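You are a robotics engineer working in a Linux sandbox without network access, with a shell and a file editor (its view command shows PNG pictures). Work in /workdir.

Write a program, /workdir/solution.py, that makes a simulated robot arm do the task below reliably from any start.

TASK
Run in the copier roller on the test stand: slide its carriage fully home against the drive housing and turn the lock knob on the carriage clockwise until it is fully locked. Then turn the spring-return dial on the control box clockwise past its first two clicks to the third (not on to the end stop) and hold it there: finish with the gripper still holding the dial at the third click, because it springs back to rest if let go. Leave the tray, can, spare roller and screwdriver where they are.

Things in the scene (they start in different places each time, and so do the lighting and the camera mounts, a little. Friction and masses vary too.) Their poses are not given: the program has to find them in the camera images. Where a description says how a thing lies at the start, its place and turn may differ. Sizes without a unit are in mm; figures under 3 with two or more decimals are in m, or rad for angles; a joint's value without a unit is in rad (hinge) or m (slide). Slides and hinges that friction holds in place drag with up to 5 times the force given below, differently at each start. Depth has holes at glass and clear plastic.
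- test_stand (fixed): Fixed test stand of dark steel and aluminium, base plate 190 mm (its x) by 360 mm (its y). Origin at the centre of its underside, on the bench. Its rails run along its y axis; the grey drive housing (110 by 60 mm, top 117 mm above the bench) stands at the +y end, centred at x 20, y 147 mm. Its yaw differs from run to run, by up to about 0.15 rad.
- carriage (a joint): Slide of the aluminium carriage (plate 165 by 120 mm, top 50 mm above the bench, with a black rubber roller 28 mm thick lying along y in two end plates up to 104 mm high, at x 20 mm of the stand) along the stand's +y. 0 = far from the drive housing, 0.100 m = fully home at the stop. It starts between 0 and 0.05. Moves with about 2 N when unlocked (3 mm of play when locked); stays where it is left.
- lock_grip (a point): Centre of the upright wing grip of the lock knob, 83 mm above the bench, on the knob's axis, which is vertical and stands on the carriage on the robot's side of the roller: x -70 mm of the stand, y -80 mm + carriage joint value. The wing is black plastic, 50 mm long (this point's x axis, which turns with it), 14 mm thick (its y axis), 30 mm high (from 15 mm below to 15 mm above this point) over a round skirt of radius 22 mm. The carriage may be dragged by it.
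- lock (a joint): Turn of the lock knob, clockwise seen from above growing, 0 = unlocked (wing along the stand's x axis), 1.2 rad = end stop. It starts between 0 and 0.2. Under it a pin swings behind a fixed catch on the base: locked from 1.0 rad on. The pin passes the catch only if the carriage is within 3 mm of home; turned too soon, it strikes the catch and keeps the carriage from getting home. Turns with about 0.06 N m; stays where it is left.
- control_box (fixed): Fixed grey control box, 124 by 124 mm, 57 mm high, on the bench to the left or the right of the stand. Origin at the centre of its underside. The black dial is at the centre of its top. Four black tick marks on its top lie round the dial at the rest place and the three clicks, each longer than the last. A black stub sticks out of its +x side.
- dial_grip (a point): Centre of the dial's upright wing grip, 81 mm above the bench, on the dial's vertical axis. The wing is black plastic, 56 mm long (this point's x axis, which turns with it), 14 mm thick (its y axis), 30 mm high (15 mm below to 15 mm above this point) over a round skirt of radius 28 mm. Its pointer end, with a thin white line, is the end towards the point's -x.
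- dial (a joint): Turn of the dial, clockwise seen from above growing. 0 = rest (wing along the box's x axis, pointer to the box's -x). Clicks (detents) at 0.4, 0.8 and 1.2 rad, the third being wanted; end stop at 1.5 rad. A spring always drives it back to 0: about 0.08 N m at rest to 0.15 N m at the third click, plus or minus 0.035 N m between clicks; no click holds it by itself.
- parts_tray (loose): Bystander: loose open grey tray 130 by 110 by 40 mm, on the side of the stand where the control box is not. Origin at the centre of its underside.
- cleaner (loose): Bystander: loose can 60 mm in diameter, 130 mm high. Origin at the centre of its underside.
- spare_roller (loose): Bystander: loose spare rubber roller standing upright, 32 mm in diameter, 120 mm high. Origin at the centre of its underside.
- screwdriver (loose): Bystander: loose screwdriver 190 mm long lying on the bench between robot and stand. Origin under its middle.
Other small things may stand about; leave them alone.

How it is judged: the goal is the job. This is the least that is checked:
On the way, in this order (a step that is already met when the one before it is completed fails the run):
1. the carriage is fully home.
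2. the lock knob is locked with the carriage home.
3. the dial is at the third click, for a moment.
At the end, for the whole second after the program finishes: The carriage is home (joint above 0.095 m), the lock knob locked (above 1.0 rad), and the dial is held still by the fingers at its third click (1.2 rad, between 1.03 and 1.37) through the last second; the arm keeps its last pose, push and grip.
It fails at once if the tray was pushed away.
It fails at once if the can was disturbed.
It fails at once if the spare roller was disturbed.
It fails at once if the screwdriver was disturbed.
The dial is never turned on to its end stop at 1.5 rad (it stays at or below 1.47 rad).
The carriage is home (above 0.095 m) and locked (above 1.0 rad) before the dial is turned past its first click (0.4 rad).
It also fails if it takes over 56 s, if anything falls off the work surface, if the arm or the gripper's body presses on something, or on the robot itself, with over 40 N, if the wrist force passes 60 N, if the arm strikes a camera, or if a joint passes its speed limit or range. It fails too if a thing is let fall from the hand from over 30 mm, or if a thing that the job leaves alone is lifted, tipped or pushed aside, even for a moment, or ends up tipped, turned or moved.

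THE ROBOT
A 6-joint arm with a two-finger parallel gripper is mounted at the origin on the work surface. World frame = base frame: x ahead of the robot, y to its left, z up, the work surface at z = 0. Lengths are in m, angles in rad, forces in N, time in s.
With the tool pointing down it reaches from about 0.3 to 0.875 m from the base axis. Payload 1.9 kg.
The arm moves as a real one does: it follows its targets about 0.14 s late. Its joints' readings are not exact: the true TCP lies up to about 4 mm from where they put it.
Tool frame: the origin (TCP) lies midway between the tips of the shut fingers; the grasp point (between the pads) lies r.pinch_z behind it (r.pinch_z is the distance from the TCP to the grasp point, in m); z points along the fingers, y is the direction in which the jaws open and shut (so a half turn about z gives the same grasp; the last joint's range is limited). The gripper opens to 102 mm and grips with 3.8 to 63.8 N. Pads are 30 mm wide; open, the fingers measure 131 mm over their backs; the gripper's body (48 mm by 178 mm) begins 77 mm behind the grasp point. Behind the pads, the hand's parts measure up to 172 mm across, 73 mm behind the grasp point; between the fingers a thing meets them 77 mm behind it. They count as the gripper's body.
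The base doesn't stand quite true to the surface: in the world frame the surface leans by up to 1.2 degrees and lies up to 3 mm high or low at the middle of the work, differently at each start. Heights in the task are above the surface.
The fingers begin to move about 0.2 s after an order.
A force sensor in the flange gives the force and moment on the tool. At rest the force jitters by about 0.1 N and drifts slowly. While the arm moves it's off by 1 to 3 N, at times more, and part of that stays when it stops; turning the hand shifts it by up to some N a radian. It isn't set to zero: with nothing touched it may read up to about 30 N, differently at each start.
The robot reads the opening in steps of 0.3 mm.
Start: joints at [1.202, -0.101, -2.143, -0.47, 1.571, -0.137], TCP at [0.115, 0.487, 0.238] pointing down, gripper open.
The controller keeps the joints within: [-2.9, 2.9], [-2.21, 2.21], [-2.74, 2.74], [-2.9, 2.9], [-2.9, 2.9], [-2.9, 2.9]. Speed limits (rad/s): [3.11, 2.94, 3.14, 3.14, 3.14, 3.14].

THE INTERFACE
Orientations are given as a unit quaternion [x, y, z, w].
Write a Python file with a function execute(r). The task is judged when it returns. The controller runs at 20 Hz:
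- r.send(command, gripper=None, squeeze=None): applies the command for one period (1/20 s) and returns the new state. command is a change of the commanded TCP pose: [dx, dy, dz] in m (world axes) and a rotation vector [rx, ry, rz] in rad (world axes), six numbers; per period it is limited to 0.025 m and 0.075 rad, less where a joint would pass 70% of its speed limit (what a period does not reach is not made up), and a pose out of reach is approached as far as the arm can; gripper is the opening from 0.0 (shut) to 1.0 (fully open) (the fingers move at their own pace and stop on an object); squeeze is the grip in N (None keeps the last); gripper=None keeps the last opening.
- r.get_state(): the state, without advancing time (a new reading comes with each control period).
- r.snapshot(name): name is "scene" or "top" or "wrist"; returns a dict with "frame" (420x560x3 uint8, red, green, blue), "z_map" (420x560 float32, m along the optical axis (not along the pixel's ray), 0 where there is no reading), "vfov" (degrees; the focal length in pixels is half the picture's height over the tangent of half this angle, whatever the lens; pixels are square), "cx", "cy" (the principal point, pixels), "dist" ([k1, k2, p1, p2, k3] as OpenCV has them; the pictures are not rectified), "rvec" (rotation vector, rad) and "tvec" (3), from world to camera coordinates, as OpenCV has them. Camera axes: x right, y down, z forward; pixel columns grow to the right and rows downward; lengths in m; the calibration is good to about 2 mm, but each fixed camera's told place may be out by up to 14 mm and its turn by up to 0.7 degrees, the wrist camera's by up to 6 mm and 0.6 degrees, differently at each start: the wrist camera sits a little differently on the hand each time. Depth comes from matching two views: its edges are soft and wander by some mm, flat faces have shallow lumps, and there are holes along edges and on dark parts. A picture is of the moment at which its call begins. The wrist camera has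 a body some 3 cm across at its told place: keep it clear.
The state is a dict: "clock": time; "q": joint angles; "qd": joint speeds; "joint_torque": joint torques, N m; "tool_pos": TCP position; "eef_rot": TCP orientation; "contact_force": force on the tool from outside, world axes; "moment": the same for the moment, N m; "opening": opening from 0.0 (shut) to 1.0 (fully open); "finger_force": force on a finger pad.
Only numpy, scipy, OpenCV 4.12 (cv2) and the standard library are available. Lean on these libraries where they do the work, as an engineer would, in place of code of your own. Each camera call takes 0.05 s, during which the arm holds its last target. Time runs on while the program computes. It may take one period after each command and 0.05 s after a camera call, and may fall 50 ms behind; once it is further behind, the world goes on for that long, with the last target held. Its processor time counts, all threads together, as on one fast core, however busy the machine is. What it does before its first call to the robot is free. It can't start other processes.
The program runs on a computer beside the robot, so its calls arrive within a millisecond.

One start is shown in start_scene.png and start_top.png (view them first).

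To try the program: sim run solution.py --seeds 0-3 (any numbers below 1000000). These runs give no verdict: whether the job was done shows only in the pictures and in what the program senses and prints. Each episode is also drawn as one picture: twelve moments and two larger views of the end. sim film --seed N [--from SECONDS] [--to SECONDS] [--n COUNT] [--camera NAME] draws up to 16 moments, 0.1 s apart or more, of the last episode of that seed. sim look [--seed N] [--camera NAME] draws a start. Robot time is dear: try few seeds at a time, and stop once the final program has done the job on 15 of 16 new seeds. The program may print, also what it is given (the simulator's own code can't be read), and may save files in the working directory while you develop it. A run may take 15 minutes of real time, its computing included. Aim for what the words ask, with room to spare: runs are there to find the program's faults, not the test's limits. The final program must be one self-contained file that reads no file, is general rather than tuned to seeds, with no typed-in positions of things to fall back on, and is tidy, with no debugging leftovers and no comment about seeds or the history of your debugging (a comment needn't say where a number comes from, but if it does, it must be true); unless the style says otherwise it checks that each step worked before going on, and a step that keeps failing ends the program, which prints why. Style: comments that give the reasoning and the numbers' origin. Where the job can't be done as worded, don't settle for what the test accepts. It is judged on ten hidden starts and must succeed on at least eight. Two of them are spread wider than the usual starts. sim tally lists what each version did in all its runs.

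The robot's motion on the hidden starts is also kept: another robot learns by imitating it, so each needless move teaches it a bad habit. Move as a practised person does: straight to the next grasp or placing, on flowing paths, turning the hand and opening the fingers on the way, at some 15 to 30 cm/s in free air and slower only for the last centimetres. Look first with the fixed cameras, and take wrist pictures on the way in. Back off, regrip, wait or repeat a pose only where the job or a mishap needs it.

View /workdir/start_scene.png

View /workdir/start_top.png

```bash
cd /workdir; ls -la; sim --help; sim run --help; sim look --help; sim film --help; nproc; python3 -c "import matplotlib; print(matplotlib.__version__)"
```

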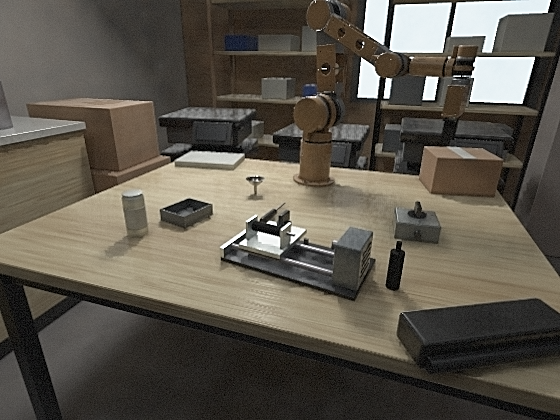

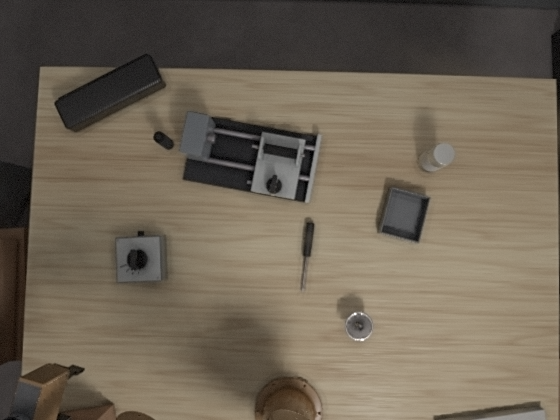

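```text
total 680
drwxr-xr-x  3 agent agent   4096 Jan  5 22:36 .
drwxr-xr-x 23 root  root    4096 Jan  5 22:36 ..
drwxr-xr-x  2 agent agent   4096 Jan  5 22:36 pics
-rw-r--r--  1 agent agent 393354 Jan  1  1970 start_scene.png
-rw-r--r--  1 agent agent 285131 Jan  1  1970 start_top.png
usage: sim [-h] {run,look,film,tally} ...

positional arguments:
  {run,look,film,tally}

options:
  -h, --help            show this help message and exit
usage: sim run [-h] [--seeds SEEDS] [--film] program

positional arguments:
  program

options:
  -h, --help     show this help message and exit
  --seeds SEEDS
  --film
usage: sim look [-h] [--seed SEED] [--camera CAMERA]

options:
  -h, --help       show this help message and exit
  --seed SEED
  --camera CAMERA
usage: sim film [-h] [--seed SEED] [--from START] [--to STOP] [--n N]
                [--camera CAMERA]

options:
  -h, --help       show this help message and exit
  --seed SEED
  --from START
  --to STOP
  --n N
  --camera CAMERA
4
Traceback (most recent call last):
  File "<string>", line 1, in <module>
    import matplotlib; print(matplotlib.__version__)
    ^^^^^^^^^^^^^^^^^
ModuleNotFoundError: No module named 'matplotlib'
```

```bash
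cd /workdir; mkdir -p data; cat > cap.py <<'E'
import pickle, numpy as np, time
def execute(r):
    d={n:r.snapshot(n) for n in ("top","scene","wrist")}
    d['state']=r.get_state()
    print(r.pinch_z, d['state'])
    for n in ("top","scene","wrist"):
        print(n,{k:v for k,v in d[n].items() if k not in('frame','z_map')})
    f='data/cap_%d.pkl'%(int(abs(d['top']['tvec'][0])*1e7)%100000)
    print(f)
    pickle.dump(d,open(f,'wb'))
E
time sim run cap.py --seeds 0-11 > cap.log; head -40 cap.log; grep -E "seed|data/" cap.log; ls data pics
```

```text
seed 0: ran (1.45 s)
  peaks (forces smoothed over 0.04 s; joint_speed as a share of its limit): {'wrist_N': 0.02, 'joint_speed': 0.0}
  printed:
    0.0115 {'clock': 0.15, 'q': array([ 1.20202866, -0.10088949, -2.14261724, -0.46977368,  1.57077442,
           -0.13700243]), 'qd': array([-0.00094578, -0.00039913, -0.00078374,  0.0008107 , -0.00039948,
           -0.00042316]), 'joint_torque': array([ 5.77096710e-03, -1.59857728e+01,  2.10210075e+01, -4.47897814e+00,
            6.48246107e-03,  8.70868852e-03]), 'tool_pos': array([0.11476896, 0.48644793, 0.23811173]), 'eef_rot': array([ 7.84122280e-01,  6.20606087e-01, -4.93157928e-04,  3.03332752e-04]), 'contact_force': array([  6.32418411,  11.86794837, -19.75477493]), 'moment': array([ 0.31044555, -0.37771695, -0.1367219 ]), 'finger_force': 0.0, 'opening': 0.9993919183993724}
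    top {'vfov': 51.45920671650883, 'cx': 285.82296140291555, 'cy': 207.25540512881813, 'dist': array([-0.03588985,  0.        ,  0.        ,  0.        ,  0.        ]), 'rvec': array([ 2.16045076, -2.18967195,  0.07951008]), 'tvec': array([0.01109324, 0.56806445, 1.1767833 ])}
    scene {'vfov': 61.03670099029976, 'cx': 279.27261297565434, 'cy': 208.12838884393307, 'dist': array([0.01709895, 0.        , 0.        , 0.        , 0.        ]), 'rvec': array([ 1.26965363,  1.79023218, -1.14290604]), 'tvec': array([ 0.15285819, -0.13514823,  1.54974021])}
    wrist {'vfov': 57.376308811268395, 'cx': 276.46726662439767, 'cy': 210.3018735885693, 'dist': array([-0.08981399,  0.        ,  0.        ,  0.        ,  0.        ]), 'rvec': array([-2.85811184,  0.33561965,  0.04461387]), 'tvec': array([-0.00980143,  0.44793918,  0.54635722])}
    data/cap_10932.pkl
seed 1: ran (1.45 s)
  peaks (forces smoothed over 0.04 s; joint_speed as a share of its limit): {'wrist_N': 0.02, 'joint_speed': 0.0}
  printed:
    0.0115 {'clock': 0.15, 'q': array([ 1.2019902 , -0.10094464, -2.14341314, -0.46979761,  1.57079448,
           -0.1369845 ]), 'qd': array([-0.00010931,  0.00021119,  0.00073789, -0.00083047, -0.00010348,
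            0.00026883]), 'joint_torque': array([-2.88957025e-01, -1.55000815e+01,  1.93461773e+01, -4.49479455e+00,
           -8.47871171e-03, -9.00101626e-03]), 'tool_pos': array([0.11467049, 0.48615368, 0.23772159]), 'eef_rot': array([ 7.84139567e-01,  6.20583806e-01, -8.07034671e-04,  4.76645817e-04]), 'contact_force': array([  1.75416036, -11.4922335 ,  -5.09169732]), 'moment': array([-0.13405149,  0.02820363, -0.10962361]), 'finger_force': 0.0, 'opening': 0.9993919183993724}
    top {'vfov': 51.45920671650883, 'cx': 285.82296140291555, 'cy': 207.25540512881813, 'dist': array([-0.03588985,  0.        ,  0.        ,  0.        ,  0.        ]), 'rvec': array([ 2.15840366, -2.20305474,  0.07737319]), 'tvec': array([0.03723431, 0.55233787, 1.19545248])}
    scene {'vfov': 61.03670099029976, 'cx': 279.27261297565434, 'cy': 208.12838884393307, 'dist': array([0.01709895, 0.        , 0.        , 0.        , 0.        ]), 'rvec': array([ 1.27363574,  1.73419365, -1.16772033]), 'tvec': array([ 0.13846711, -0.13821917,  1.54101429])}
    wrist {'vfov': 57.376308811268395, 'cx': 276.46726662439767, 'cy': 210.3018735885693, 'dist': array([-0.08981399,  0.        ,  0.        ,  0.        ,  0.        ]), 'rvec': array([-2.85735317,  0.335497  ,  0.04489132]), 'tvec': array([-0.009736  ,  0.44745925,  0.54619475])}
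    data/cap_72343.pkl
seed 2: ran (1.45 s)
  peaks (forces smoothed over 0.04 s; joint_speed as a share of its limit): {'wrist_N': 0.02, 'joint_speed': 0.0}
  printed:
    0.0115 {'clock': 0.15, 'q': array([ 1.20203302, -0.10131579, -2.14337903, -0.46982729,  1.57080846,
           -0.13700997]), 'qd': array([ 1.99552738e-03,  9.72733776e-05, -1.17409313e-03, -1.63514226e-04,
            5.90346158e-04,  8.86774798e-04]), 'joint_torque': array([ 6.44105463e-02, -1.90213476e+01,  1.91392658e+01, -4.47164812e+00,
            7.04603668e-03,  5.62065064e-05]), 'tool_pos': array([0.11466066, 0.48619632, 0.2379296 ]), 'eef_rot': array([ 7.84118523e-01,  6.20610686e-01, -6.23225814e-04,  3.60220515e-04]), 'contact_force': array([ -0.56489421,  -4.1574603 , -16.90982658]), 'moment': array([ 0.11354523,  0.23051351, -0.05684109]), 'finger_force': 0.0, 'opening': 0.9993919183993724}
    top {'vfov': 51.45920671650883, 'cx': 285.82296140291555, 'cy': 207.25540512881813, 'dist': array([-0.03588985,  0.        ,  0.        ,  0.        ,  0.        ]), 'rvec': array([ 2.18987746, -2.16531719,  0.11341297]), 'tvec': array([-0.00222548,  0.57040549,  1.19892973])}
    scene {'vfov': 61.03670099029976, 'cx': 279.27261297565434, 'cy': 208.12838884393307, 'dist': array([0.01709895, 0.        , 0.        , 0.        , 0.        ]), 'rvec': array([ 1.28423901,  1.79173446, -1.17536093]), 'tvec': array([ 0.17354649, -0.16056724,  1.55429045])}
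    wrist {'vfov': 57.376308811268395, 'cx': 276.46726662439767, 'cy': 210.3018735885693, 'dist': array([-0.08981399,  0.        ,  0.        ,  0.        ,  0.        ]), 'rvec': array([-2.85772909,  0.33556689,  0.04475027]), 'tvec': array([-0.00975958,  0.44757531,  0.54622335])}
    data/cap_22254.pkl
seed 3: ran (1.45 s)
  peaks (forces smoothed over 0.04 s; joint_speed as a share of its limit): {'wrist_N': 0.02, 'joint_speed': 0.0}
  printed:
    0.0115 {'clock': 0.15, 'q': array([ 1.2020331 , -0.10083112, -2.14339672, -0.46983835,  1.5707878 ,
           -0.13704306]), 'qd': array([-0.00048059, -0.00028139, -0.00044947,  0.00043092,  0.00055952,
            0.00038658]), 'joint_torque': array([ 3.60595325e-01, -1.60168380e+01,  1.91773171e+01, -4.47091826e+00,
            1.95543017e-02,  1.21050487e-03]), 'tool_pos': array([0.11465503, 0.48616811, 0.23768271]), 'eef_rot': array([ 7.84108059e-01,  6.20623574e-01, -8.29622337e-04,  4.93824226e-04]), 'contact_force': array([5.66979928, 0.11524069, 0.78949496]), 'moment': array([ 0.00743747, -0.07550478, -0.05090596]), 'finger_force': 0.0, 'opening': 0.9993919183993724}
seed 0: ran (1.45 s)
    data/cap_10932.pkl
seed 1: ran (1.45 s)
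    data/cap_72343.pkl
seed 2: ran (1.45 s)
    data/cap_22254.pkl
seed 3: ran (1.45 s)
    data/cap_12247.pkl
seed 4: ran (1.45 s)
    data/cap_55595.pkl
seed 5: ran (1.45 s)
    data/cap_74360.pkl
seed 6: ran (1.45 s)
    data/cap_75100.pkl
seed 7: ran (1.45 s)
    data/cap_97323.pkl
seed 8: ran (1.45 s)
    data/cap_36822.pkl
seed 9: ran (1.45 s)
    data/cap_16054.pkl
seed 10: ran (1.45 s)
    data/cap_81861.pkl
seed 11: ran (1.45 s)
    data/cap_82513.pkl
data:
cap_10932.pkl
cap_12247.pkl
cap_16054.pkl
cap_22254.pkl
cap_36822.pkl
cap_55595.pkl
cap_72343.pkl
cap_74360.pkl
cap_75100.pkl
cap_81861.pkl
cap_82513.pkl
cap_97323.pkl

pics:

real	0m13.142s
user	0m0.036s
sys	0m0.009s
```

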